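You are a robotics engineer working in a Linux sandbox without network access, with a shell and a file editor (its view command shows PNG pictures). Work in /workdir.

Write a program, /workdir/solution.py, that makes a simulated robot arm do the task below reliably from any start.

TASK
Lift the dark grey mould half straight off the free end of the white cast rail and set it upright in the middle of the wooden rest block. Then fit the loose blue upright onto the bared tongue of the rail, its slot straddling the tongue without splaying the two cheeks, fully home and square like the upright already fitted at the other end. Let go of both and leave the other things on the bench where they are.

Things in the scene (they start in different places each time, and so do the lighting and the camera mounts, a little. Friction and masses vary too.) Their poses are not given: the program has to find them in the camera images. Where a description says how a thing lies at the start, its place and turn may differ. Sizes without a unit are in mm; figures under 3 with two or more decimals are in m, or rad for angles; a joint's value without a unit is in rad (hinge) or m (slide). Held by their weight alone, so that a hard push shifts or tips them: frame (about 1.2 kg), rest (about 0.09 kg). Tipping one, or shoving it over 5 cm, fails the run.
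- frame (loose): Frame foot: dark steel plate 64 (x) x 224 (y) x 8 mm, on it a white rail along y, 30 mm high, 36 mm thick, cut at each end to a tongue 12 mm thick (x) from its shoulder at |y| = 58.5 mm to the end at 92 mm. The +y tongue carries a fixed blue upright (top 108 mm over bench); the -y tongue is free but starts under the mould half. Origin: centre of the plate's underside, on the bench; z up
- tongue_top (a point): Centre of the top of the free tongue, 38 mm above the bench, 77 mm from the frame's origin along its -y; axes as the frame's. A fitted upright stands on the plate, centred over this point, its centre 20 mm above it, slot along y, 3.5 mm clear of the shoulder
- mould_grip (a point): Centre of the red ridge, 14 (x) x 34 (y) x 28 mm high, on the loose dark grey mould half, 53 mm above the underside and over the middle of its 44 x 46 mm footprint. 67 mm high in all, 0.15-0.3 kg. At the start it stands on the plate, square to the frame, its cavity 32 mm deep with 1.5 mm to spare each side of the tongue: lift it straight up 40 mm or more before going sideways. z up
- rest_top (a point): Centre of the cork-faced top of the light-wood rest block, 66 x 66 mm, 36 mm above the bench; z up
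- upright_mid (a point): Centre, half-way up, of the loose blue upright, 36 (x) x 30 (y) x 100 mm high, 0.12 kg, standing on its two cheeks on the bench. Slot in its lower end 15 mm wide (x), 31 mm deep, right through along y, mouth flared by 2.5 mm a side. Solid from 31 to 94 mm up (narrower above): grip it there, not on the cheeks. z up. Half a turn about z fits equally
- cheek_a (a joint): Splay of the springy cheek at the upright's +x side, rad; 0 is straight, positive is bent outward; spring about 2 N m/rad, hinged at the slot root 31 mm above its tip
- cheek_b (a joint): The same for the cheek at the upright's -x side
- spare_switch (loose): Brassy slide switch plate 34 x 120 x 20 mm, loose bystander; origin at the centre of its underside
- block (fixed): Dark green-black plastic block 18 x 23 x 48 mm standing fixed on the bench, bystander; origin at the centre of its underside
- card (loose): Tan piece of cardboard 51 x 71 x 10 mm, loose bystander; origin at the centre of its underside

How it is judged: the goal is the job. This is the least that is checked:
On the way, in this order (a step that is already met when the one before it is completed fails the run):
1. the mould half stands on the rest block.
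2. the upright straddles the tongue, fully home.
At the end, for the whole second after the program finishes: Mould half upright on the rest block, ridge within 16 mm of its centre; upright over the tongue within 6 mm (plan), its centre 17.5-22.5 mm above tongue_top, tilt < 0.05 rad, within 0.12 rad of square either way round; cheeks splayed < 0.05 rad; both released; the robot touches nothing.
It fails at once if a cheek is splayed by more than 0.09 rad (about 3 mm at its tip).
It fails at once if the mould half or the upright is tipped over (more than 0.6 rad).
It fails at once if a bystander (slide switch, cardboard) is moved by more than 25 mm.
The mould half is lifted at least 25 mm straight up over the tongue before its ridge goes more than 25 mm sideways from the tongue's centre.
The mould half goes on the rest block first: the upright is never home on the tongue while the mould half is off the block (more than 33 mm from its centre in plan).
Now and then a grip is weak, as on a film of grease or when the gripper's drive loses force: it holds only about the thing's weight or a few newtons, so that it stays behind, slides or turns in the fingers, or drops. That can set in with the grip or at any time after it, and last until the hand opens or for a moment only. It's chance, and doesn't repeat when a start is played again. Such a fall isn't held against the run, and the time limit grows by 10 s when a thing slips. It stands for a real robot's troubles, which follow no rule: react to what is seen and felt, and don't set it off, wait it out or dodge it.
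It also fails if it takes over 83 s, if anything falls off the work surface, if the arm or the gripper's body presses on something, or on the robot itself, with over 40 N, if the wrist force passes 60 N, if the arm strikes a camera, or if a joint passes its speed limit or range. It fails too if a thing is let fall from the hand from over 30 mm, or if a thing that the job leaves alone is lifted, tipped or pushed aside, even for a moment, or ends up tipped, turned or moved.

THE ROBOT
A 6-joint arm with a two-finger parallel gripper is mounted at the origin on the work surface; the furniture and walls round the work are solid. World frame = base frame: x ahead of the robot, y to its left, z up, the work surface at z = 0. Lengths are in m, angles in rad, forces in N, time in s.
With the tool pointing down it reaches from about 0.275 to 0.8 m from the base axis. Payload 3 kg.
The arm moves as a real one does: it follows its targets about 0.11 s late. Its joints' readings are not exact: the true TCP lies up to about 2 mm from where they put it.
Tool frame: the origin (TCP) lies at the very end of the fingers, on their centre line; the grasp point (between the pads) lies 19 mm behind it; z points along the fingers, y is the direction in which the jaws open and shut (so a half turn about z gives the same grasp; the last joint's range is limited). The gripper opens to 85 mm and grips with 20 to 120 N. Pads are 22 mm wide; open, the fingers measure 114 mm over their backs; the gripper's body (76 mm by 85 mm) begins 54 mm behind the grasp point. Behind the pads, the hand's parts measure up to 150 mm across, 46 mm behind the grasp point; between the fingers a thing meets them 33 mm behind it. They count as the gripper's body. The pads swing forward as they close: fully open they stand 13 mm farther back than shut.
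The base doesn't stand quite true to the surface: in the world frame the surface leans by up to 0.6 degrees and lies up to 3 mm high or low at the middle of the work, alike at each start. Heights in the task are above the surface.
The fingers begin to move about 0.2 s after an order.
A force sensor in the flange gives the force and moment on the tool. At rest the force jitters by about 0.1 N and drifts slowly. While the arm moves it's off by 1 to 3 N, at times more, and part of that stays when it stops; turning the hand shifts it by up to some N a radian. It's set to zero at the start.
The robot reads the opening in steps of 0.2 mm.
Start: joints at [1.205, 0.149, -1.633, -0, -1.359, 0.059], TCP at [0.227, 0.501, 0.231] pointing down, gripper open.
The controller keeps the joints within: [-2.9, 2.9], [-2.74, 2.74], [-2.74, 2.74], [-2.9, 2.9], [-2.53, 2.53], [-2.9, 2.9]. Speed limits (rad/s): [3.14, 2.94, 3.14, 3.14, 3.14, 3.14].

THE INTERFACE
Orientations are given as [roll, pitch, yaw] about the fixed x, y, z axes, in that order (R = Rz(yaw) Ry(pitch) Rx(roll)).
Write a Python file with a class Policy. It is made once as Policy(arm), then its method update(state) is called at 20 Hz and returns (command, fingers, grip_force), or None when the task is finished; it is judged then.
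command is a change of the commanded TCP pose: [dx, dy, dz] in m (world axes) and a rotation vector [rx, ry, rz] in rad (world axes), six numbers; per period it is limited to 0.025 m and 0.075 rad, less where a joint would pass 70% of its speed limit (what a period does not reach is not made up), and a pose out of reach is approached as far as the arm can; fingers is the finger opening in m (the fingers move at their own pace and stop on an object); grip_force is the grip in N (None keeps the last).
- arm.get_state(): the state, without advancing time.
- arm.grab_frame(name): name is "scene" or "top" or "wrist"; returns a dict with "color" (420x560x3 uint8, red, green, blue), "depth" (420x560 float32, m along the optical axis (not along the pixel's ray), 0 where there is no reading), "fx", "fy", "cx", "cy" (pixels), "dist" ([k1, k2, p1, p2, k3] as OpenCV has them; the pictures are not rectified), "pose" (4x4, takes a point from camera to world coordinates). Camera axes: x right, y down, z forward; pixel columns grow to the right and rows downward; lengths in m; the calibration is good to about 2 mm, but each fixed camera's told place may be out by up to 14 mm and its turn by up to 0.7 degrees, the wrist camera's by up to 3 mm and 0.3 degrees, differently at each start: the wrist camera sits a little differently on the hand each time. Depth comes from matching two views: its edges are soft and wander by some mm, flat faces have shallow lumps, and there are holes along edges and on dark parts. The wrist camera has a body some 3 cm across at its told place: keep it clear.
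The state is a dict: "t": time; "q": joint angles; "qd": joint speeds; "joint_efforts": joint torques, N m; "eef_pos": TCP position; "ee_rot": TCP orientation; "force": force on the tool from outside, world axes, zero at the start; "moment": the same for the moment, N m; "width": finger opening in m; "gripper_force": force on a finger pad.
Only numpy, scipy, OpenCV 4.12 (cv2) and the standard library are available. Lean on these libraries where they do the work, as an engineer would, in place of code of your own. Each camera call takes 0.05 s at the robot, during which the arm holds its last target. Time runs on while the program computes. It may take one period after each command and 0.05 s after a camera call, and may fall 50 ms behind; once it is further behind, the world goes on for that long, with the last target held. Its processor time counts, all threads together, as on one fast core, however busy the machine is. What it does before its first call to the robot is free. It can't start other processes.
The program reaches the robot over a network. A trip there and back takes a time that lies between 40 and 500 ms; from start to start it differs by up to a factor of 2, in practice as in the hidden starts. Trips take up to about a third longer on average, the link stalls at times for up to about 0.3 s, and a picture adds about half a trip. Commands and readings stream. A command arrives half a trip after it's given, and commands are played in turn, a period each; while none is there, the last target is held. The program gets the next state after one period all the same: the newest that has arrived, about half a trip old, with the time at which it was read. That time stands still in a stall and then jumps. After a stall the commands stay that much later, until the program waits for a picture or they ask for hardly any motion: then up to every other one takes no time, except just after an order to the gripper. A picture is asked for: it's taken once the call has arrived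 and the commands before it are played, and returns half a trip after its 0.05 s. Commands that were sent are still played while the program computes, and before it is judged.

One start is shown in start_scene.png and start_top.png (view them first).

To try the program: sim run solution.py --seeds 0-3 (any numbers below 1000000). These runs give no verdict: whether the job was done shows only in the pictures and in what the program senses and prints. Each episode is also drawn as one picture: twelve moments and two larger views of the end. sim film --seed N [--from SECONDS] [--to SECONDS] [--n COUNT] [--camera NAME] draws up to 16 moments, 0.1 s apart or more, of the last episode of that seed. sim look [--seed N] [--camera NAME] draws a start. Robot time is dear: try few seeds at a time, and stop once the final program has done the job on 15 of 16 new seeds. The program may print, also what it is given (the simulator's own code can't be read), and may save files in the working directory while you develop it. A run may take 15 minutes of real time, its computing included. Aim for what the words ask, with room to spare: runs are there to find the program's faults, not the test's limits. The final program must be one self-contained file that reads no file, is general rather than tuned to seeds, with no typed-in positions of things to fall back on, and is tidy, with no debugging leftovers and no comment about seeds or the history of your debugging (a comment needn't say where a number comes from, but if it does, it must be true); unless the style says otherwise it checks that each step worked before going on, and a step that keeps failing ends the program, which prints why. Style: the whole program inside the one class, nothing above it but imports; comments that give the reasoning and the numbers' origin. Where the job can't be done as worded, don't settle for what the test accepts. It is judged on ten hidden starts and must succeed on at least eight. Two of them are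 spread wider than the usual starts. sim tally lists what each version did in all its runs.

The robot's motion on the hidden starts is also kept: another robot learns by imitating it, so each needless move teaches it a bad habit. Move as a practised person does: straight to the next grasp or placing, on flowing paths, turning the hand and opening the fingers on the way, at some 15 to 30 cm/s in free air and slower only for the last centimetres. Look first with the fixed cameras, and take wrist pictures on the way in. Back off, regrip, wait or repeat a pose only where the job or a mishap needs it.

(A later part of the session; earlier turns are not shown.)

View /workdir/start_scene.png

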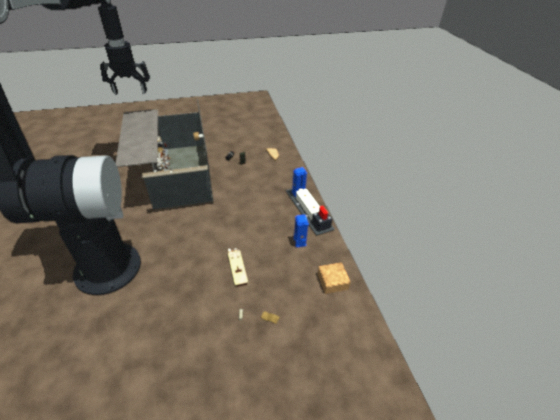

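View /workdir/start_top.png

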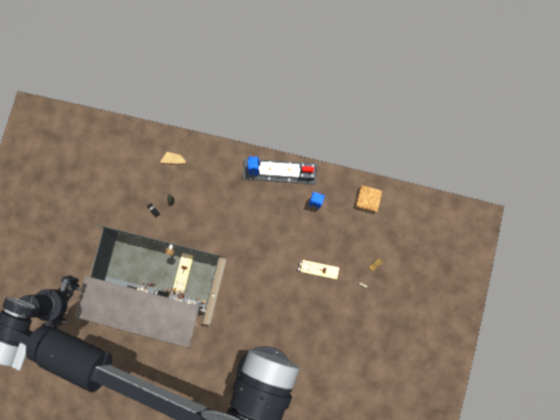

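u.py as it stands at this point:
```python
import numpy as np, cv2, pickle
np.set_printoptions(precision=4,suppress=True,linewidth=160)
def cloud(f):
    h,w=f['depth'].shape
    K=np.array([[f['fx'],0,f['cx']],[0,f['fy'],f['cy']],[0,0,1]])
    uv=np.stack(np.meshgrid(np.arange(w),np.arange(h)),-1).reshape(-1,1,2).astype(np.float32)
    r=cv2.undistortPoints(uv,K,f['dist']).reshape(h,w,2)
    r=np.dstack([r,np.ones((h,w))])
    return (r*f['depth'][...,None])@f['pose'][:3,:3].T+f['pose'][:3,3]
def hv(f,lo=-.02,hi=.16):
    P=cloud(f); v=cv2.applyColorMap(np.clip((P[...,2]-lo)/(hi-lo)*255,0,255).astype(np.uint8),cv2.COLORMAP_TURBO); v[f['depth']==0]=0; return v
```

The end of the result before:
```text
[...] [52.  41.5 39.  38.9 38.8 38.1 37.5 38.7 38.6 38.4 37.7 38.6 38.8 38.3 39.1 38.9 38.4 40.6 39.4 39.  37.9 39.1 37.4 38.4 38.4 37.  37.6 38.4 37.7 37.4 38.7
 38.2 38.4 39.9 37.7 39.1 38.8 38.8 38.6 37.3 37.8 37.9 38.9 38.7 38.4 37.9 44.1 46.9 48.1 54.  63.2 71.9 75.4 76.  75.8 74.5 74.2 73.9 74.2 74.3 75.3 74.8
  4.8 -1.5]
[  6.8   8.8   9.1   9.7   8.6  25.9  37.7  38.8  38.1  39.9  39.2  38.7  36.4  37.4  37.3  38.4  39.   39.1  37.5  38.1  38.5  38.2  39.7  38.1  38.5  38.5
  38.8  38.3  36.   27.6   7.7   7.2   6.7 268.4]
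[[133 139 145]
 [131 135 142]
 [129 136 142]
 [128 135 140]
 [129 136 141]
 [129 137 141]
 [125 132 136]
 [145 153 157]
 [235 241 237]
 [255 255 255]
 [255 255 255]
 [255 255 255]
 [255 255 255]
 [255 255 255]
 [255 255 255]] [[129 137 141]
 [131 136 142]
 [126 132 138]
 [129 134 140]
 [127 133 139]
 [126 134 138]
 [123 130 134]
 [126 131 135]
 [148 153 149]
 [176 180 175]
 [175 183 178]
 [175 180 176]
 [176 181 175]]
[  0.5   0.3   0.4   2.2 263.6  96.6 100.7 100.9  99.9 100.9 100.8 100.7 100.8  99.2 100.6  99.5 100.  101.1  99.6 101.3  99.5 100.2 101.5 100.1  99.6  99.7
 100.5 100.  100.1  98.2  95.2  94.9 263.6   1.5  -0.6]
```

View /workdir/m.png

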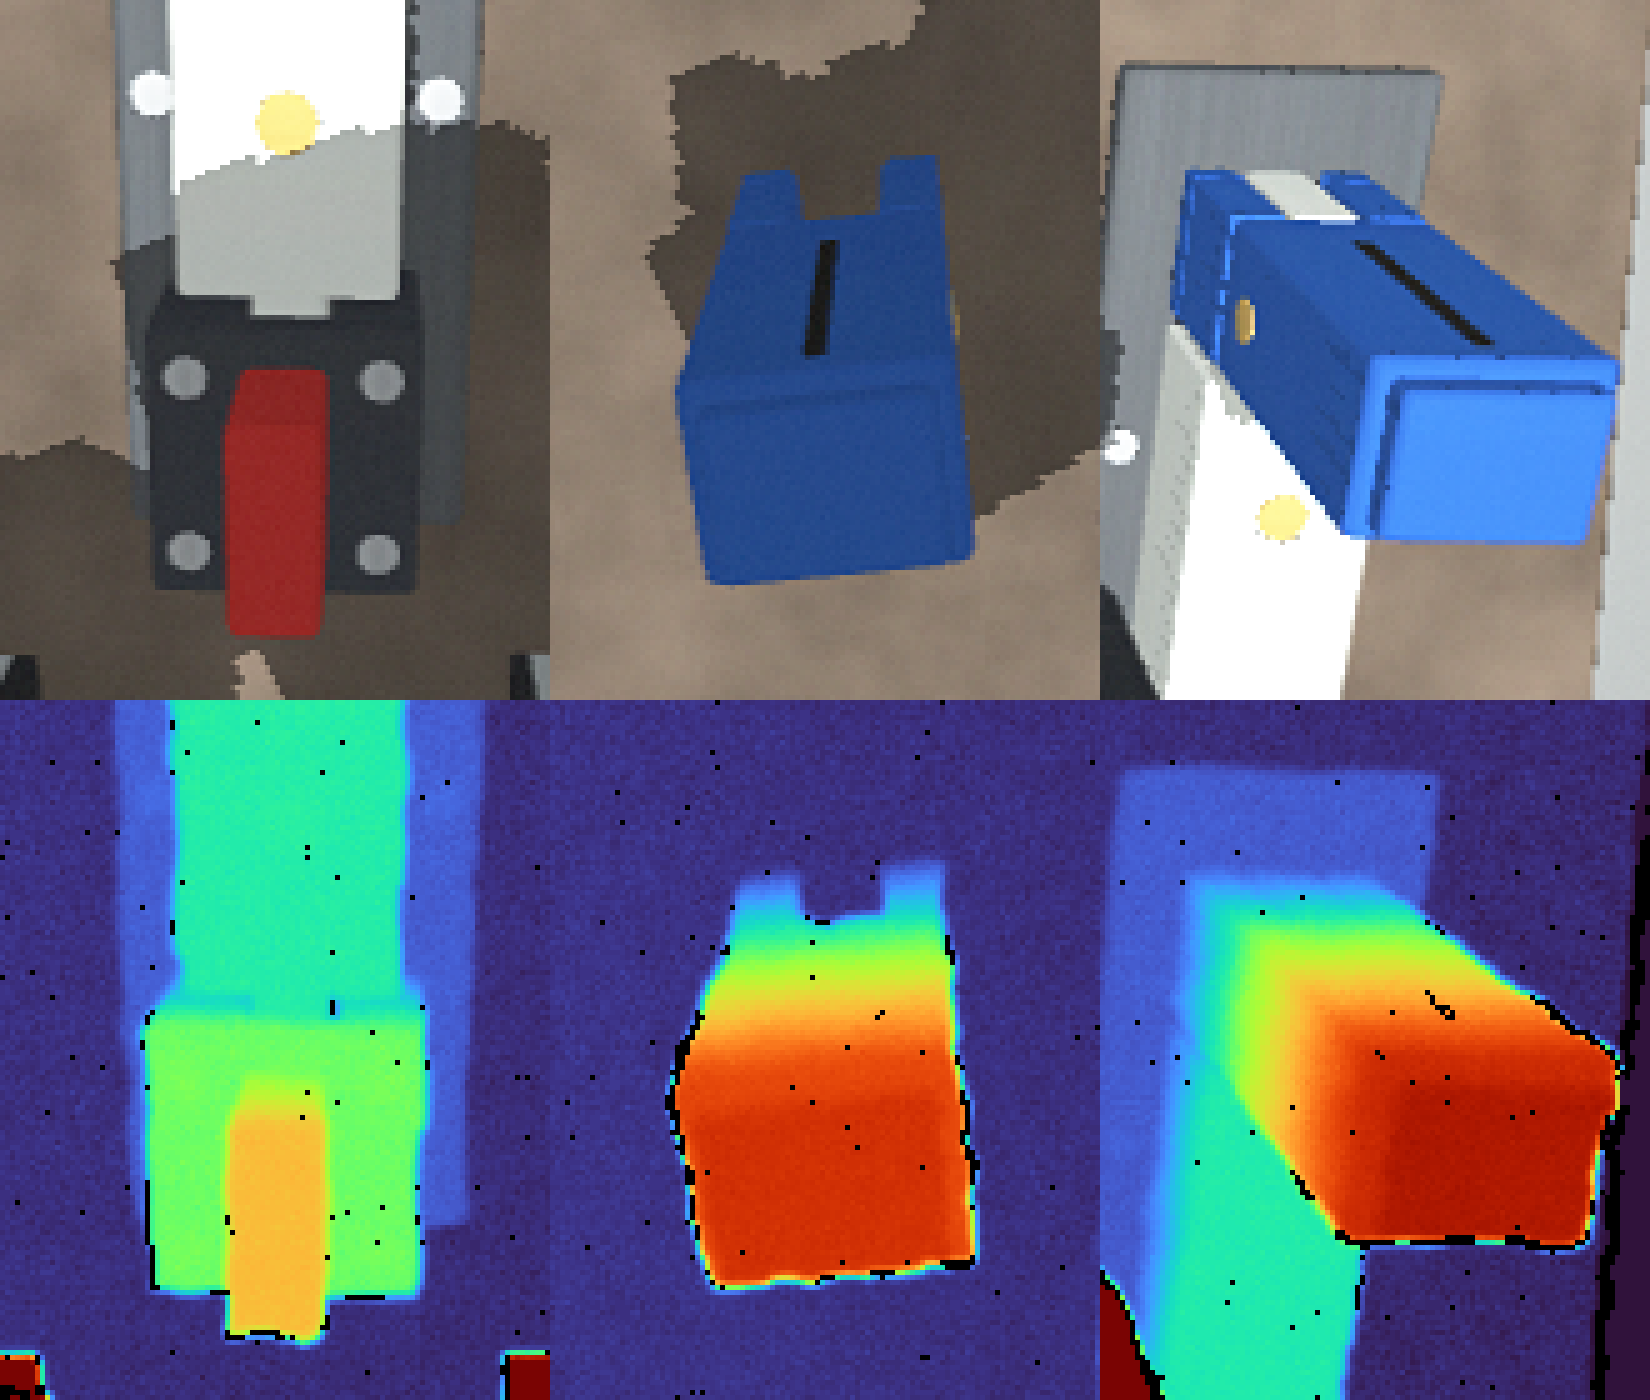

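```bash
cd /workdir; cat > solution.py <<'E'
from itertools import product
from types import SimpleNamespace

import cv2
import numpy as np
from scipy import ndimage
from scipy.optimize import least_squares
from scipy.spatial.distance import cdist
from scipy.spatial.transform import Rotation


class Policy:
    """Moves the mould half to the rest block, then fits the upright on the tongue."""

    class Failed(Exception):
        """The job cannot go on."""

    class Mishap(Exception):
        """A step went wrong in a way that another try may mend."""

    DT = 0.05

    RIDGE = np.array([[(-17, 17), (-7, 7), (39, 67)]]) / 1000
    UPRIGHT = np.array([[(-15, 15), (-18, 18), (31, 94)],
                        [(-12, 12), (-15, 15), (94, 100)],
                        [(-15, 15), (7.5, 18), (0, 31)],
                        [(-15, 15), (-18, -7.5), (0, 31)]]) / 1000
    RAIL = np.array([[(18.5, 135.5), (-18, 18), (0, 30)],
                     [(-15, 139), (-6, 6), (0, 30)]]) / 1000
    REST = np.array([[(-33, 33), (-33, 33), (-8, 0)]]) / 1000
    PLATE = 0.008
    REST_HEIGHT = 0.036

    FAST, NEAR, MATING, TOUCH = 0.28, 0.10, 0.04, 0.008
    ACCEL = 0.7
    LEVER = 0.2
    ROUNDING = 0.02

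    def __init__(self, arm):
        self.arm = arm
        self.state = None
        self.cmd = None
        self.opening = 0.085
        self.force = 40.0
        self.held_width = None
        self.rays = {}
        self.hand_in_camera = None
        self.camera_error = 0.0
        self.shift = {"top": np.zeros(3), "scene": np.zeros(3)}
        self.mould = SimpleNamespace(name="mould half", boxes=self.RIDGE, channel=0, height=0.067,
                                     grip_z=0.046, width=0.014, opening=0.042, radius=0.032,
                                     slide=0.021, pose=None)
        self.upright = SimpleNamespace(name="upright", boxes=self.UPRIGHT, channel=2, height=0.100,
                                       grip_z=0.064, width=0.036, opening=0.060, radius=0.024,
                                       slide=0.030, pose=None)
        self.seat = self.rest = self.obstacles = None
        self.steps = self.job()

    def update(self, state):
        self.state = state
        try:
            return next(self.steps, None)
        except self.Failed as why:
            print(f"Stopped: {why}")
            return None

    # ------------------------------------------------------------------ the job

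    def job(self):
        self.cmd = self.vector(self.hand())
        self.calibrate_wrist()
        self.survey()
        for part, put in ((self.mould, self.set_on_rest), (self.upright, self.fit_on_tongue)):
            for _ in range(4):
                try:
                    yield from self.pick(part)
                    yield from put()
                    break
                except self.Mishap as what:
                    print(f"{self.state['t']:.1f} s, {part.name}: {what}")
                    yield from self.find_again(part)
                    if self.in_place(part):
                        break
            else:
                raise self.Failed(f"the {part.name} is not in place after four tries")
        print("Done.")

    def pick(self, part):
        self.opening = part.opening
        hover = np.r_[part.pose[:3, 3] + [0, 0, part.height + 0.04], 0, 0, self.grip_yaw(part)]
        yield from self.travel(hover, part, rise=self.exit_rise())
        view = yield from self.look_down()
        seen = self.locate(view, part)
        if seen is None:
            raise self.Mishap("not where it was expected")
        if part is self.mould and not self.shift["top"].any():
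            self.register(view, seen)
        part.pose = seen
        grip = np.r_[seen[:3, 3] + [0, 0, part.grip_z], 0, 0, self.grip_yaw(part)]
        entry = self.raised(grip, part.height - part.grip_z + 0.012)
        yield from self.follow([(entry, self.FAST), (grip, self.NEAR)])
        yield from self.close(part)

    def set_on_rest(self):
        part = self.mould
        hover = np.r_[self.rest[:3, 3] + [0, 0, part.grip_z + part.slide + 0.005], 0, 0, self.cmd[5]]
        bearing = np.arctan2(hover[1], hover[0])
        hover[5] = np.clip(hover[5], bearing - 2.7, bearing + 2.7)
        yield from self.travel(hover, part, rise=0.062, rise_speed=self.NEAR)
        view = yield from self.look_down()
        in_hand = self.in_hand(view, part)
        self.locate_rest(view)
        target = self.matrix(np.r_[self.rest[:3, 3], 0, 0, hover[5]])
        yield from self.lower(self.hand_for(target, in_hand), 0.012)
        yield from self.release(part)
        part.pose = target
        seen = self.locate(self.look("wrist"), part)
        if seen is not None:
            part.pose = seen
        if seen is None or not self.in_place(part):
            raise self.Mishap("not standing in the middle of the rest block")

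    def fit_on_tongue(self):
        part = self.upright
        hover = self.vector(self.seat)
        hover[2] += part.grip_z + 0.030 + part.slide + 0.003
        hover[5] = self.wrist_yaw(hover, self.cmd[5])
        yield from self.travel(hover, part, rise=0.03)
        view = yield from self.look_down()
        in_hand = self.in_hand(view, part)
        self.locate_rail(view)
        target = self.vector(self.seat)
        target[5] = self.wrist_yaw(target, self.cmd[5])
        yield from self.lower(self.hand_for(self.matrix(target), in_hand), 0.038)
        yield from self.release(part)
        part.pose = self.seat.copy()
        yield from self.follow([(self.raised(self.cmd, 0.07), self.FAST)])
        view = yield from self.look_down()
        self.locate_rail(view)
        seen = self.locate(view, part)
        if seen is not None:
            part.pose = seen
        if seen is None or not self.in_place(part):
            raise self.Mishap("not home on the tongue")

    def in_place(self, part):
        if part is self.mould:
            off = self.vector(np.linalg.inv(self.rest) @ part.pose)
            return np.hypot(*off[:2]) < 0.009 and abs(off[2]) < 0.004 and np.hypot(*off[3:5]) < 0.1
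        off = self.vector(np.linalg.inv(self.seat) @ part.pose)
        return (np.hypot(*off[:2]) < 0.004 and abs(off[2]) < 0.002
                and np.hypot(*off[3:5]) < 0.04 and abs(np.sin(off[5])) < 0.08)

    def find_again(self, part):
        self.held_width = None
        self.opening = part.opening
        yield from self.hold(8)
        yield from self.follow([(self.raised(self.cmd, max(0.005, 0.17 - self.cmd[2])), self.FAST)])
        view = yield from self.look_down()
        seen = self.locate(view, part, reach=0.5)
        if seen is None:
            raise self.Failed("lost")
        part.pose = seen

    # ------------------------------------------------------------------ handling

    def wrist_yaw(self, pose, near):
        bearing = np.arctan2(pose[1], pose[0])
        yaws = [y for y in pose[5] + np.pi * np.arange(-2, 3) if abs(y - bearing) < 2.75]
        return min(yaws, key=lambda y: abs(y - near))

    def grip_yaw(self, part):
        return self.wrist_yaw(self.vector(part.pose), self.cmd[5])

    def exit_rise(self):
        tops = [p.pose[2, 3] + p.height + 0.025 - self.cmd[2] for p in (self.mould, self.upright)
                if np.linalg.norm(p.pose[:2, 3] - self.cmd[:2]) < 0.05]
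        return max(tops + [0.0])

    def hand_for(self, target, in_hand):
        pose = self.vector(target @ np.linalg.inv(in_hand))
        pose[5] = np.unwrap([self.cmd[5], pose[5]])[1]
        return pose

    def close(self, part):
        self.opening = 0.0
        widths = []
        for _ in range(50):
            yield self.step(self.cmd)
            widths.append(self.state["width"])
            if widths[-1] < part.width + 0.004 and np.ptp(widths[-3:]) < 0.0005:
                break
        if abs(widths[-1] - part.width) > 0.004:
            raise self.Mishap(f"the fingers closed to {widths[-1] * 1000:.0f} mm")
        self.held_width = widths[-1]

    def release(self, part):
        self.held_width = None
        self.opening = part.opening
        for _ in range(40):
            yield self.step(self.cmd)
            if self.state["width"] > part.width + 0.008:
                return
        raise self.Failed("the fingers do not open")

    def lower(self, goal, guided):
        entry = self.raised(goal, guided + 0.008)
        path = self.timed([(entry, self.NEAR), (self.raised(goal, guided), self.NEAR),
                           (self.raised(goal, 0.002), self.MATING),
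                           (self.raised(goal, -0.005), self.TOUCH)], rounding=0.008)
        loads = []
        for pose in path:
            yield self.step(pose)
            loads.append(self.state["force"][2])
            if len(loads) > 6 and loads[-1] - np.median(loads[-12:-2]) > 3.0:
                break
        self.check_grip()

    def slipped(self):
        return self.held_width is not None and self.state["width"] < self.held_width - 0.004

    def check_grip(self):
        if self.slipped():
            raise self.Mishap("slipped out of the fingers")

    # ------------------------------------------------------------------ motion

    def step(self, pose):
        turn = Rotation.from_euler("xyz", pose[3:]) * Rotation.from_euler("xyz", self.cmd[3:]).inv()
        command = np.r_[pose[:3] - self.cmd[:3], turn.as_rotvec()]
        self.cmd = np.array(pose)
        return command, self.opening, self.force

    def hold(self, periods):
        for _ in range(periods):
            yield self.step(self.cmd)

    def timed(self, legs, rounding=ROUNDING):
        scale = np.repeat([1.0, self.LEVER], 3)
        corners = np.array([self.cmd] + [pose for pose, _ in legs]) * scale
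        ends = np.r_[0, np.cumsum(np.linalg.norm(np.diff(corners, axis=0), axis=1) + 1e-7)]
        s = np.linspace(0, ends[-1], int(ends[-1] / 0.0005) + 5)
        path = np.column_stack([np.interp(s, ends, c) for c in corners.T])
        half = min(int(rounding / s[1]), len(s) - 1)
        path = np.pad(path, ((half, half), (0, 0)), "reflect", reflect_type="odd")
        path = ndimage.uniform_filter1d(path, 2 * half + 1, axis=0)[half:-half]
        chords = np.diff(path, axis=0)
        ds = np.linalg.norm(chords, axis=1) + 1e-9
        bend = np.linalg.norm(np.diff(chords / ds[:, None], axis=0), axis=1) / ds[1:]
        limit = np.array([speed for _, speed in legs])[np.searchsorted(ends, s[1:-1]) - 1]
        v2 = np.r_[0, np.minimum(limit ** 2, 2 * self.ACCEL / (bend + 1e-6)), 0]
        ramp = 2 * self.ACCEL * np.r_[0, np.cumsum(ds)]
        v2 = np.minimum(np.minimum.accumulate(v2 - ramp) + ramp,
                        np.minimum.accumulate((v2 + ramp)[::-1])[::-1] - ramp)
        v = np.sqrt(np.maximum(v2, 1e-12))
        t = np.r_[0, np.cumsum(2 * ds / (v[1:] + v[:-1]))]
        ticks = np.linspace(0, t[-1], int(np.ceil(t[-1] / self.DT)) + 1)[1:]
        return np.column_stack([np.interp(ticks, t, c) for c in path.T]) / scale

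    def follow(self, legs):
        for pose in self.timed(legs):
            stride = pose - self.cmd
            yield self.step(pose)
            if self.slipped():
                for share in (0.75, 0.5, 0.25):
                    yield self.step(self.cmd + share * stride)
                self.check_grip()

    def travel(self, goal, part, rise, rise_speed=FAST):
        carrying = self.held_width is not None
        hang = part.grip_z + part.slide + 0.003 if carrying else 0.022
        other = self.upright if part is self.mould else self.mould
        ring = np.linspace(0, 2 * np.pi, 12, endpoint=False)
        rim = np.c_[other.radius * np.cos(ring), other.radius * np.sin(ring), np.full(12, other.height)]
        things = np.vstack([self.obstacles, other.pose[:3, 3] + rim])
        start = self.raised(self.cmd, rise)
        span = goal[:2] - start[:2]
        side = np.array([-span[1], span[0]])
        u = np.linspace(0, 1, 25)
        best = None
        for bow in (0, 0.12, -0.12, 0.24, -0.24, 0.36, -0.36) if carrying else (0,):
            path = start + u[:, None] * (goal - start)
            path[:, :2] += np.outer(4 * bow * u * (1 - u), side)
            gaps = cdist(path[:, :2], things[:, :2])
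            for radius, below in ((0.050 if carrying else 0.060, hang), (0.090, -0.050), (0.115, -0.110)):
                path[:, 2] = np.maximum(path[:, 2], np.where(gaps < radius, things[:, 2], 0).max(1) + below)
            hull = cv2.convexHull(np.float32(np.c_[np.r_[u, 0, 1], np.r_[path[:, 2], -1, -1]]), returnPoints=False)
            arch = np.sort(hull[hull < len(u)])
            path[:, 2] = np.interp(u, u[arch], path[arch, 2])
            cost = np.linalg.norm(np.diff(np.vstack([start, path, goal])[:, :3], axis=0), axis=1).sum() + path[:, 2].max()
            if best is None or cost < best[0]:
                best = cost, path
        yield from self.follow([(start, rise_speed)] + [(pose, self.FAST) for pose in (*best[1], goal)])

    # ------------------------------------------------------------------ seeing

    def look_down(self):
        yield from self.hold(2)
        return self.look("wrist")

    def look(self, camera):
        frame = self.arm.grab_frame(camera)
        depth = frame["depth"]
        if camera not in self.rays:
            lens = np.array([[frame["fx"], 0, frame["cx"]], [0, frame["fy"], frame["cy"]], [0, 0, 1]])
            xy = cv2.initInverseRectificationMap(lens, np.asarray(frame["dist"], float), None, np.eye(3),
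                                                 depth.shape[::-1], cv2.CV_32FC1)
            self.rays[camera] = np.dstack([*xy, np.ones_like(depth)])
        view = SimpleNamespace(camera=camera, color=frame["color"].astype(np.float32), depth=depth,
                               rays=self.rays[camera], focal=frame["fx"], pose=np.array(frame["pose"]))
        if camera == "wrist":
            if self.hand_in_camera is None:
                self.hand_in_camera = np.linalg.inv(view.pose) @ self.hand()
            view.hand = view.pose @ self.hand_in_camera
            view.pose[:3, 3] -= self.camera_error * view.hand[:3, 1]
        else:
            view.pose[:3, 3] += self.shift[camera]
        view.points = cv2.transform(view.rays * depth[..., None], view.pose[:3])
        bench = view.points[::8, ::8].reshape(-1, 3)
        design, plane = np.c_[bench[:, :2], np.ones(len(bench))], np.zeros(3)
        for band in (0.035, 0.012, 0.006, 0.004):
            on = abs(design @ plane - bench[:, 2]) < band
            plane = np.linalg.lstsq(design[on], bench[on, 2], rcond=None)[0]
        view.height = cv2.transform(view.points, np.array([[-plane[0], -plane[1], 1, -plane[2]]]))
        view.plane = plane
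        return view

    def calibrate_wrist(self):
        view = self.look("wrist")
        x, y, z = self.local(view.points[(view.depth > 0) & (view.depth < 0.17)], view.hand).T
        pads = (abs(x) < 0.005) & (z > 0.020) & (z < 0.045) & (abs(abs(y) - self.state["width"] / 2) < 0.006)
        left, right = y[pads & (y > 0)], y[pads & (y < 0)]
        if min(len(left), len(right)) > 20:
            self.camera_error = (np.median(left) + np.median(right)) / 2

    @staticmethod
    def coloured(view, channel):
        red, green, blue = cv2.split(view.color)
        if channel == 0:
            return red > 1.9 * np.maximum(green, blue) + 8
        return (blue > 1.45 * red + 8) & (blue > 1.15 * green)

    @staticmethod
    def blobs(view, mask, least):
        count, labels, stats, _ = cv2.connectedComponentsWithStats(mask.astype(np.uint8))
        found = []
        for i in range(1, count):
            if stats[i, cv2.CC_STAT_AREA] >= least:
                blob = labels == i
                solid = np.nonzero(blob & (view.depth > 0))
                if len(solid[0]) > least / 2:
                    points, heights = view.points[solid], view.height[solid]
                    top = np.percentile(heights, 90)
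                    found.append(SimpleNamespace(mask=blob, points=points, top=top,
                                                 xy=points[heights > top - 0.015, :2].mean(0)))
        return found

    def survey(self):
        top, scene = self.look("top"), self.look("scene")
        height = cv2.medianBlur(top.height, 3)
        ridges = [b for b in self.blobs(top, self.coloured(top, 0), 15) if 0.05 < b.top < 0.09]
        blues = [b for b in self.blobs(top, self.coloured(top, 2), 50) if 0.07 < b.top < 0.13]
        level = abs(height - 0.037) < 0.009
        warm = top.color[..., 0] > 1.35 * top.color[..., 2]
        white = top.points[level & ~warm][:, :2]
        if not ridges or len(blues) < 2:
            raise self.Failed("the top camera does not show the red ridge and two blue uprights")

        def rail_between(pair):
            a, b = pair[0].xy, pair[1].xy
            line = a + np.linspace(0.25, 0.8, 8)[:, None] * (b - a)
            return cdist(line, white).min(1).mean() + 0.3 * abs(np.linalg.norm(b - a) - 0.16)

        ridge, fitted = min(product(ridges, blues), key=rail_between)
        along = (fitted.xy - ridge.xy) / np.linalg.norm(fitted.xy - ridge.xy)
        yaw = np.arctan2(along[1], along[0])
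        self.mould.pose = self.matrix([*ridge.xy, self.PLATE, 0, 0, yaw])
        self.seat = self.matrix([*(fitted.xy - 0.154 * along), self.PLATE, 0, 0, yaw])

        squares = [cv2.minAreaRect(b.points[:, :2].copy()) for b in self.blobs(top, level & warm, 200)]
        if not squares:
            raise self.Failed("the top camera does not show the rest block")
        centre, _, angle = min(squares, key=lambda r: abs(np.array(r[1]) - 0.066).sum())
        self.rest = self.matrix([*centre, self.REST_HEIGHT, 0, 0, np.radians(angle)])

        loose = max((b for b in blues if b is not fitted), key=lambda b: len(b.points))
        aside = [b for b in self.blobs(scene, self.coloured(scene, 2), 100) if np.linalg.norm(b.xy - loose.xy) < 0.05]
        yaw = np.radians(cv2.minAreaRect(loose.points[:, :2].copy())[2])
        tries = []
        for turn in (yaw, yaw + np.pi / 2):
            fits = [self.fit(v, self.evidence(v, b.mask), self.UPRIGHT,
                             self.matrix([*b.xy, v.plane @ [*b.xy, 1], 0, 0, turn]), (0.01, 0.01, 0.003, 0, 0, 0.5))
                    for v, b in [(top, loose)] + [(scene, b) for b in aside[:1]]]
            doubled = np.mean([np.exp(2j * self.vector(pose)[5]) for pose, _ in fits])
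            tries.append((sum(misfit for _, misfit in fits), np.angle(doubled) / 2))
        self.upright.pose = self.matrix([*loose.xy, 0, 0, 0, min(tries)[1]])

        tall = ((height > 0.015) & (height < self.cmd[2] - 0.025))[::2, ::2]
        things = np.c_[top.points[::2, ::2][tall][:, :2], height[::2, ::2][tall]][top.depth[::2, ::2][tall] > 0]
        self.obstacles = things[cdist(things[:, :2], [ridge.xy, loose.xy]).min(1) > 0.038]

    def register(self, view, mould):
        shift = mould[:3, 3] - self.mould.pose[:3, 3]
        self.shift["top"] = shift
        self.obstacles += shift
        for pose in (self.seat, self.rest, self.upright.pose):
            pose[:3, 3] += shift
        self.locate_rail(view)
        tongue = np.array([[x, 0, 0.03, 1] for x in (-0.015, 0, 0.015, 0.03)]) @ self.seat[:3].T
        self.obstacles = np.vstack([self.obstacles, tongue])

    def locate(self, view, part, reach=0.06):
        fitted = (self.seat @ [0.154, 0, 0, 1])[:2]
        blobs = [b for b in self.blobs(view, self.coloured(view, part.channel), 150)
                 if np.linalg.norm(b.xy - part.pose[:2, 3]) < reach and np.linalg.norm(b.xy - fitted) > 0.025]
        if not blobs:
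            return None
        blob = max(blobs, key=lambda b: len(b.points))
        evidence = self.evidence(view, blob.mask)
        yaw = self.vector(part.pose)[5]
        for turn in (0, np.pi / 2, np.pi / 4, -np.pi / 4):
            guess = self.matrix([*blob.xy, np.percentile(blob.points[:, 2], 90) - part.height, 0, 0, yaw + turn])
            tilt = 0.05 if part is self.upright else 0
            pose, misfit = self.fit(view, evidence, part.boxes, guess, (0.01, 0.01, 0.01, tilt, tilt, 0.5))
            if misfit < 0.9:
                return pose
        return None

    def in_hand(self, view, part):
        blobs = [b for b in self.blobs(view, self.coloured(view, part.channel), 300)
                 if np.linalg.norm(b.xy - view.hand[:2, 3]) < 0.04]
        if not blobs:
            raise self.Mishap("not seen between the fingers")
        blob = max(blobs, key=lambda b: len(b.points))
        top = np.percentile(self.local(blob.points, view.hand)[:, 2], 95)
        guess = view.hand @ self.matrix([0, 0, top - part.height, 0, 0, 0])
        firm = 0.01 if part is self.upright else 0
        pose, misfit = self.fit(view, self.evidence(view, blob.mask), part.boxes, guess, (0.02, 0.002, 0.02, firm, 0.3, firm))
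        return np.linalg.inv(view.hand) @ pose

    def near(self, view, pose, low, high):
        return cv2.inRange(cv2.transform(view.points, np.linalg.inv(pose)[:3]), low, high)

    def locate_rest(self, view):
        mask = self.near(view, self.rest, (-0.046, -0.046, -0.012), (0.046, 0.046, 0.007))
        mask[view.color[..., 0] < 1.2 * view.color[..., 2]] = 0
        mask = cv2.morphologyEx(mask, cv2.MORPH_CLOSE, np.ones((3, 3)))
        mask = cv2.morphologyEx(mask, cv2.MORPH_OPEN, np.ones((5, 5)))
        pose, misfit = self.fit(view, self.evidence(view, mask > 0), self.REST, self.rest, (0.01, 0.01, 0.01, 0, 0, 0.2))
        if misfit < 1.5:
            self.rest = pose

    def locate_rail(self, view):
        top = self.near(view, self.seat, (-0.025, -0.030, 0.020), (0.150, 0.030, 0.035))
        top = cv2.morphologyEx(top, cv2.MORPH_CLOSE, np.ones((3, 3)))
        red = view.color[..., 0]
        floor = 0.4 * np.percentile(red[top > 0], 80) if top.any() else 0
        window = np.ones((5, 5))
        high, low = cv2.dilate(red, window), cv2.erode(red, window)
        mask = (cv2.dilate(top, window) > 0) & (red > floor) & (red > np.minimum((high + low) / 2, 0.9 * high))
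        mask = cv2.morphologyEx(mask.astype(np.uint8), cv2.MORPH_OPEN, window) > 0
        pose, misfit = self.fit(view, self.evidence(view, mask), self.RAIL, self.seat, (0.01, 0.01, 0.01, 0, 0.01, 0.1))
        if misfit > 1.3:
            raise self.Failed("the wrist camera cannot make out the rail")
        self.seat = self.matrix(self.vector(pose) * [1, 1, 1, 0, 0, 1])

    @staticmethod
    def evidence(view, mask):
        solid = mask.astype(np.uint8)
        contours, _ = cv2.findContours(solid, cv2.RETR_EXTERNAL, cv2.CHAIN_APPROX_NONE)
        outline = [np.zeros((0, 2))]
        for contour in contours:
            uv = contour[:, 0]
            out = (np.roll(uv, -2, 0) - np.roll(uv, 2, 0))[:, ::-1] * [-1, 1]
            out = out / np.maximum(np.linalg.norm(out, axis=1, keepdims=True), 1)
            framed = ((uv > 3) & (uv < np.array(mask.shape[::-1]) - 4)).all(1)
            uv, out = uv[framed], out[framed]
            beyond, within = (view.depth[tuple(np.rint(uv + k * out).astype(int).T[::-1])] for k in (3, -3))
            edge = view.rays[uv[:, 1], uv[:, 0], :2] * view.focal + 0.5 * out
            outline.append(edge[(beyond > within - 0.003) | (view.camera != "wrist")])
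        outline = np.vstack(outline)
        surface = view.points[(cv2.erode(solid, np.ones((5, 5))) > 0) & (view.depth > 0)]
        return outline[::len(outline) // 200 + 1], surface[::len(surface) // 200 + 1]

    def fit(self, view, evidence, boxes, guess, spread):
        outline, surface = evidence
        if min(len(outline), len(surface)) < 10:
            return guess, np.inf
        spread = np.array(spread)
        free = spread > 0
        corners = np.array([list(product(*box)) for box in boxes])
        centres, halves = boxes.mean(2), np.ptp(boxes, axis=2) / 2
        to_camera = np.linalg.inv(view.pose)
        noise = 0.001 if view.camera == "wrist" else 0.004

        def posed(x):
            change = np.zeros(6)
            change[free] = x * spread[free]
            return guess @ self.matrix(change)

        def errors(x):
            pose = posed(x)
            seen = to_camera @ pose
            xyz = corners @ seen[:3, :3].T + seen[:3, 3]
            off_outline = np.inf
            for pixels in view.focal * xyz[..., :2] / xyz[..., 2:]:
                hull = pixels[cv2.convexHull(np.float32(pixels), returnPoints=False)[:, 0]]
                normals = (np.roll(hull, -1, 0) - hull)[:, ::-1] * [1, -1]
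                normals /= np.hypot(*normals.T)[:, None]
                off_outline = np.minimum(off_outline, (normals @ outline.T - (normals * hull).sum(1)[:, None]).max(0))
            off_surface = (abs(self.local(surface, pose).T - centres[..., None]) - halves[..., None]).max(1).min(0)
            return np.concatenate([off_outline, off_surface / noise, x])

        x = np.zeros(free.sum())
        for loss, scale in (("soft_l1", 2.0), ("cauchy", 1.0)):
            result = least_squares(errors, x, loss=loss, f_scale=scale, ftol=1e-3, max_nfev=15)
            x = result.x
        misses = np.minimum(abs(result.fun), 3)
        return posed(x), (misses[:len(outline)].mean() + misses[len(outline):-len(x)].mean()) / 2

    # ------------------------------------------------------------------ poses

    def hand(self):
        return self.matrix(np.r_[self.state["eef_pos"], self.state["ee_rot"]]) @ np.diag([1.0, -1, -1, 1])

    @staticmethod
    def matrix(vector):
        pose = np.eye(4)
        pose[:3, :3] = Rotation.from_euler("xyz", vector[3:]).as_matrix()
        pose[:3, 3] = vector[:3]
        return pose

    @staticmethod
    def vector(pose):
        return np.r_[pose[:3, 3], Rotation.from_matrix(pose[:3, :3]).as_euler("xyz")]

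    @staticmethod
    def local(points, pose):
        return (points - pose[:3, 3]) @ pose[:3, :3]

    @staticmethod
    def raised(vector, by):
        return vector + np.array([0, 0, by, 0, 0, 0])
E
cat > tail.py <<'E'

import pickle, time
np.set_printoptions(precision=1,suppress=True,linewidth=170)
Base=Policy
class Tap:
    def __init__(s,arm): s.arm=arm; s.frames=[]
    def get_state(s): return s.arm.get_state()
    def grab_frame(s,n):
        f=s.arm.grab_frame(n); s.frames.append((n,s.arm.get_state(),f)); return f
class Policy(Base):
    def __init__(s,arm):
        super().__init__(Tap(arm)); s.log=[]; s.fits=[]; s.txt=[]
    def say(s,*a,show=False):
        l=' '.join(str(x) for x in (f"{s.state['t']:.2f}",)+a); s.txt.append(l)
        if show: print(l)
    def update(s,st):
        try: r=super().update(st)
        except Exception:
            import traceback; print(traceback.format_exc()); r=None
        s.log.append((st,s.cmd.copy(),s.opening))
        if r is None:
            tag='%06d'%(int(abs(s.arm.frames[1][2]['pose'][0,3])*1e9)%1000000); print('TAG',tag)
            pickle.dump((s.arm.frames,s.log,s.fits,s.txt),open(f'd/r_{tag}.pkl','wb'))
        return r
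    def fit(s,view,ev,boxes,guess,spread):
        t=time.process_time();p,m=super().fit(view,ev,boxes,guess,spread)
        n=[k for k in('RIDGE','UPRIGHT','RAIL','REST','MOULD') if getattr(s,k,None) is boxes]
        s.say('fit',view.camera,n,s.vector(p)*1000,'d',s.vector(np.linalg.inv(guess)@p)*1000,'m %.2f'%m,'%.0fms'%(1000*(time.process_time()-t)))
        s.fits.append(([i for i,f in enumerate(s.arm.frames) if f[2]['depth'] is view.depth][0],view.pose,boxes,p,m,ev[0])); return p,m
    def in_hand(s,v,p):
        r=super().in_hand(v,p); s.say('in hand',p.name,s.vector(r)*1000,show=True); return r
    def in_place(s,p):
        r=super().in_place(p); s.say('in place',p.name,r,s.vector(np.linalg.inv(s.rest if p is s.mould else s.seat)@p.pose)*1000,show=True); return r
E
cat > go.sh <<'E'
cat solution.py tail.py $2 > dev.py; sim run dev.py --seeds $1 > out.txt 2>&1; cat out.txt >> all.txt
awk '/^seed [0-9]+:/{s=$2;sub(":","",s)} /TAG/{system("mv d/r_"$2".pkl d/run"s".pkl")}' out.txt; grep -v -e TAG -e printed: out.txt | sed 's/(forces smoothed.*limit)//'
E
cat > show.py <<'E'
import sys; from u import *; from itertools import product
fr,log,fits,txt=pickle.load(open(f'd/run{sys.argv[1]}.pkl','rb'))
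print('\n'.join(txt)); I=[]
for i,(n,st,f) in enumerate(fr):
    if i<3: continue
    z=1.6; im=cv2.resize(f['color'][...,::-1],None,fx=z,fy=z); K=np.array([[f['fx'],0,f['cx']],[0,f['fy'],f['cy']],[0,0,1]])
    pr=lambda X:(cv2.projectPoints(X,np.zeros(3),np.zeros(3),K,f['dist'])[0][:,0]+.5)*z-.5
    best={}
    for q in fits:
        if q[0]==i and (q[2].tobytes() not in best or q[4]<best[q[2].tobytes()][4]): best[q[2].tobytes()]=q
    for j,cp,b,p,m,o in best.values():
        T=np.linalg.inv(cp)@p
        for box in b: cv2.polylines(im,[cv2.convexHull((pr(np.array(list(product(*box)))@T[:3,:3].T+T[:3,3])*16).astype(np.int32))],True,(0,255,0),1,cv2.LINE_AA,4)
        if len(o):
          for u in pr(np.c_[o/f['fx'],np.ones(len(o))]): cv2.circle(im,tuple(np.rint(u).astype(int)),1,(255,0,255),-1)
    I.append(im[:,130:770])
I=I[-9:]
while len(I)%3: I.append(I[0]*0)
cv2.imwrite('m.png',np.vstack([np.hstack(I[k:k+3]) for k in range(0,len(I),3)]))
E
cat > tr.py <<'E'
import sys; from u import *
fr,log,fits,txt=pickle.load(open(f'd/run{sys.argv[1]}.pkl','rb'));a,b=map(float,sys.argv[2:4]);k=int(sys.argv[4]) if len(sys.argv)>4 else 1
F=lambda v:' '.join('%6.1f'%x for x in v)
for st,c,o in log[::k]:
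    if a<=st['t']<=b: print('%5.2f'%st['t'],F(c[:3]*1000),'|',F((st['eef_pos']-c[:3])*1000),'|',F(st['force']),'|',F([o*1000,st['width']*1000,st['gripper_force']]))
E
cat > off.py <<'E'
from u import *
exec(open('solution.py').read()+open('tail.py').read())
for k in range(4):
    d=pickle.load(open(f'd/s{k}.pkl','rb'))
    class A:
        get_state=lambda s:d['st']
        grab_frame=lambda s,n:d[n]
    p=Policy(A());t=time.process_time();p.update(d['st']);print(time.process_time()-t,p.camera_error,*[p.vector(x)*1000 for x in(p.mould.pose,p.seat,p.rest,p.upright.pose)],len(p.obstacles));print('\n'.join(p.txt))
    if k==0:
        for i in range(56):
            p.update(d['st'])
            if i%4==0:print(p.cmd*1000)
E
python3 off.py
```

```text
0.33508558899999996 -0.001056153112315477 [ 563.4 -111.8    8.     0.     0.  1183.7] [ 564.8 -108.4    8.     0.     0.  1183.7] [ 494.8 -389.6   36.     0.     0.  1265.9] [ 520.2   87.9    0.     0.     0.  -317.9] 2883
0.00 fit top ['UPRIGHT'] [ 525.9   89.8    6.6    0.     0.  1245.6] d [   2.8   -5.4   -2.5    0.     0.  -160.6] m 0.79 27ms
0.00 fit scene ['UPRIGHT'] [ 509.7   83.2   14.1    0.     0.  1147.3] d [   4.2   -0.5   -0.1    0.     0.  -258.9] m 0.60 23ms
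0.00 fit top ['UPRIGHT'] [ 522.6   90.9    5.2    0.     0.  2877.8] d [ -1.9  -3.4  -3.9   0.    0.  -99.2] m 0.47 30ms
0.00 fit scene ['UPRIGHT'] [ 511.4   86.    13.8    0.     0.  2769.6] d [  -1.7   -7.3   -0.4    0.     0.  -207.4] m 0.36 18ms
[ 228.2  497.9  230.6    0.     1.1 1146.2]
[ 241.7  473.4  229.2    0.     1.  1147.7]
[ 266.8  427.6  226.7    0.     0.9 1150.5]
[ 293.7  378.7  224.1    0.     0.8 1153.5]
[ 320.6  329.7  221.4    0.     0.8 1156.5]
[ 347.5  280.8  218.7    0.     0.7 1159.5]
[ 374.4  231.9  215.9    0.     0.6 1162.5]
[ 400.7  184.   204.5    0.     0.5 1165.5]
[ 426.8  136.7  190.1    0.     0.4 1168.4]
[ 452.8   89.3  175.8    0.     0.3 1171.3]
[ 478.8   42.   161.5    0.     0.3 1174.2]
[ 504.9   -5.4  147.2    0.     0.2 1177.2]
[ 530.9  -52.7  132.9    0.     0.1 1180.1]
[ 553.2  -93.4  120.6    0.     0.  1182.6]
0.2778185550000001 0.0018994474494155103 [ 596.6  103.7    8.     0.     0.  1624.8] [ 596.7  102.9    8.     0.     0.  1624.8] [ 456.8    7.8   36.     0.     0.  1555.5] [  479.5  -279.7     0.      0.      0.  -1171.5] 3062
0.00 fit top ['UPRIGHT'] [ 485.2 -285.8   -8.4    0.     0.   303.7] d [  2.9  -7.8   1.7   0.    0.  -93.6] m 0.73 23ms
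0.00 fit scene ['UPRIGHT'] [ 500.1 -299.1   -6.7    0.     0.   609.4] d [  3.9   3.1   2.1   0.    0.  212.1] m 0.63 17ms
0.00 fit top ['UPRIGHT'] [ 483.6 -282.4   -8.6    0.     0.  1993.5] d [-4.1 -2.8  1.5  0.   0.  25.4] m 0.44 14ms
0.00 fit scene ['UPRIGHT'] [ 501.7 -297.1   -7.7    0.     0.  1946.6] d [  4.3  -6.2   1.    0.    0.  -21.5] m 0.28 17ms
0.3051927029999999 -0.0005350654776498341 [ 586.2  -84.5    8.     0.     0.  1251.3] [ 588.9  -76.6    8.     0.     0.  1251.3] [ 531.  -214.4   36.     0.     0.  1396.5] [531.   14.6   0.    0.    0.  740.6] 2845
0.00 fit top ['UPRIGHT'] [533.9  17.1   9.7   0.    0.  673.2] d [  3.8  -0.   -1.7   0.    0.  -30.6] m 0.34 20ms
0.00 fit scene ['UPRIGHT'] [515.8  25.7   1.    0.    0.  808.1] d [  6.2   5.2   1.    0.    0.  104.3] m 0.39 19ms
0.00 fit top ['UPRIGHT'] [ 537.4   18.9   10.2    0.     0.  2310.4] d [-0.9 -7.6 -1.3  0.   0.  35.8] m 0.63 20ms
0.00 fit scene ['UPRIGHT'] [ 517.6   28.1    0.7    0.     0.  2331.3] d [ 5.9 -9.1  0.7  0.   0.  56.7] m 0.56 23ms
0.326116147 -0.00016525938053720685 [ 583.8 -136.2    8.     0.     0.  1459.8] [ 584.5 -129.1    8.     0.     0.  1459.8] [ 481.7 -264.8   36.     0.     0.  1563.9] [ 472.8  -55.5    0.     0.     0.  1028.1] 2998
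0.00 fit top ['UPRIGHT'] [ 477.4  -55.3    0.4    0.     0.  1012.6] d [ 2.8 -3.6 -1.1  0.   0.  59.6] m 0.36 26ms
0.00 fit scene ['UPRIGHT'] [ 474.9  -38.7   -3.3    0.     0.  1043.6] d [ 7.3  1.3  1.4  0.   0.  90.5] m 0.38 20ms
0.00 fit top ['UPRIGHT'] [ 475.6  -57.     0.8    0.     0.  2627. ] d [ -3.1  -0.3  -0.7   0.    0.  103.1] m 0.63 26ms
0.00 fit scene ['UPRIGHT'] [ 476.2  -35.9   -1.4    0.     0.  2478.9] d [  1.9 -10.4   3.4   0.    0.  -45. ] m 0.62 27ms
```

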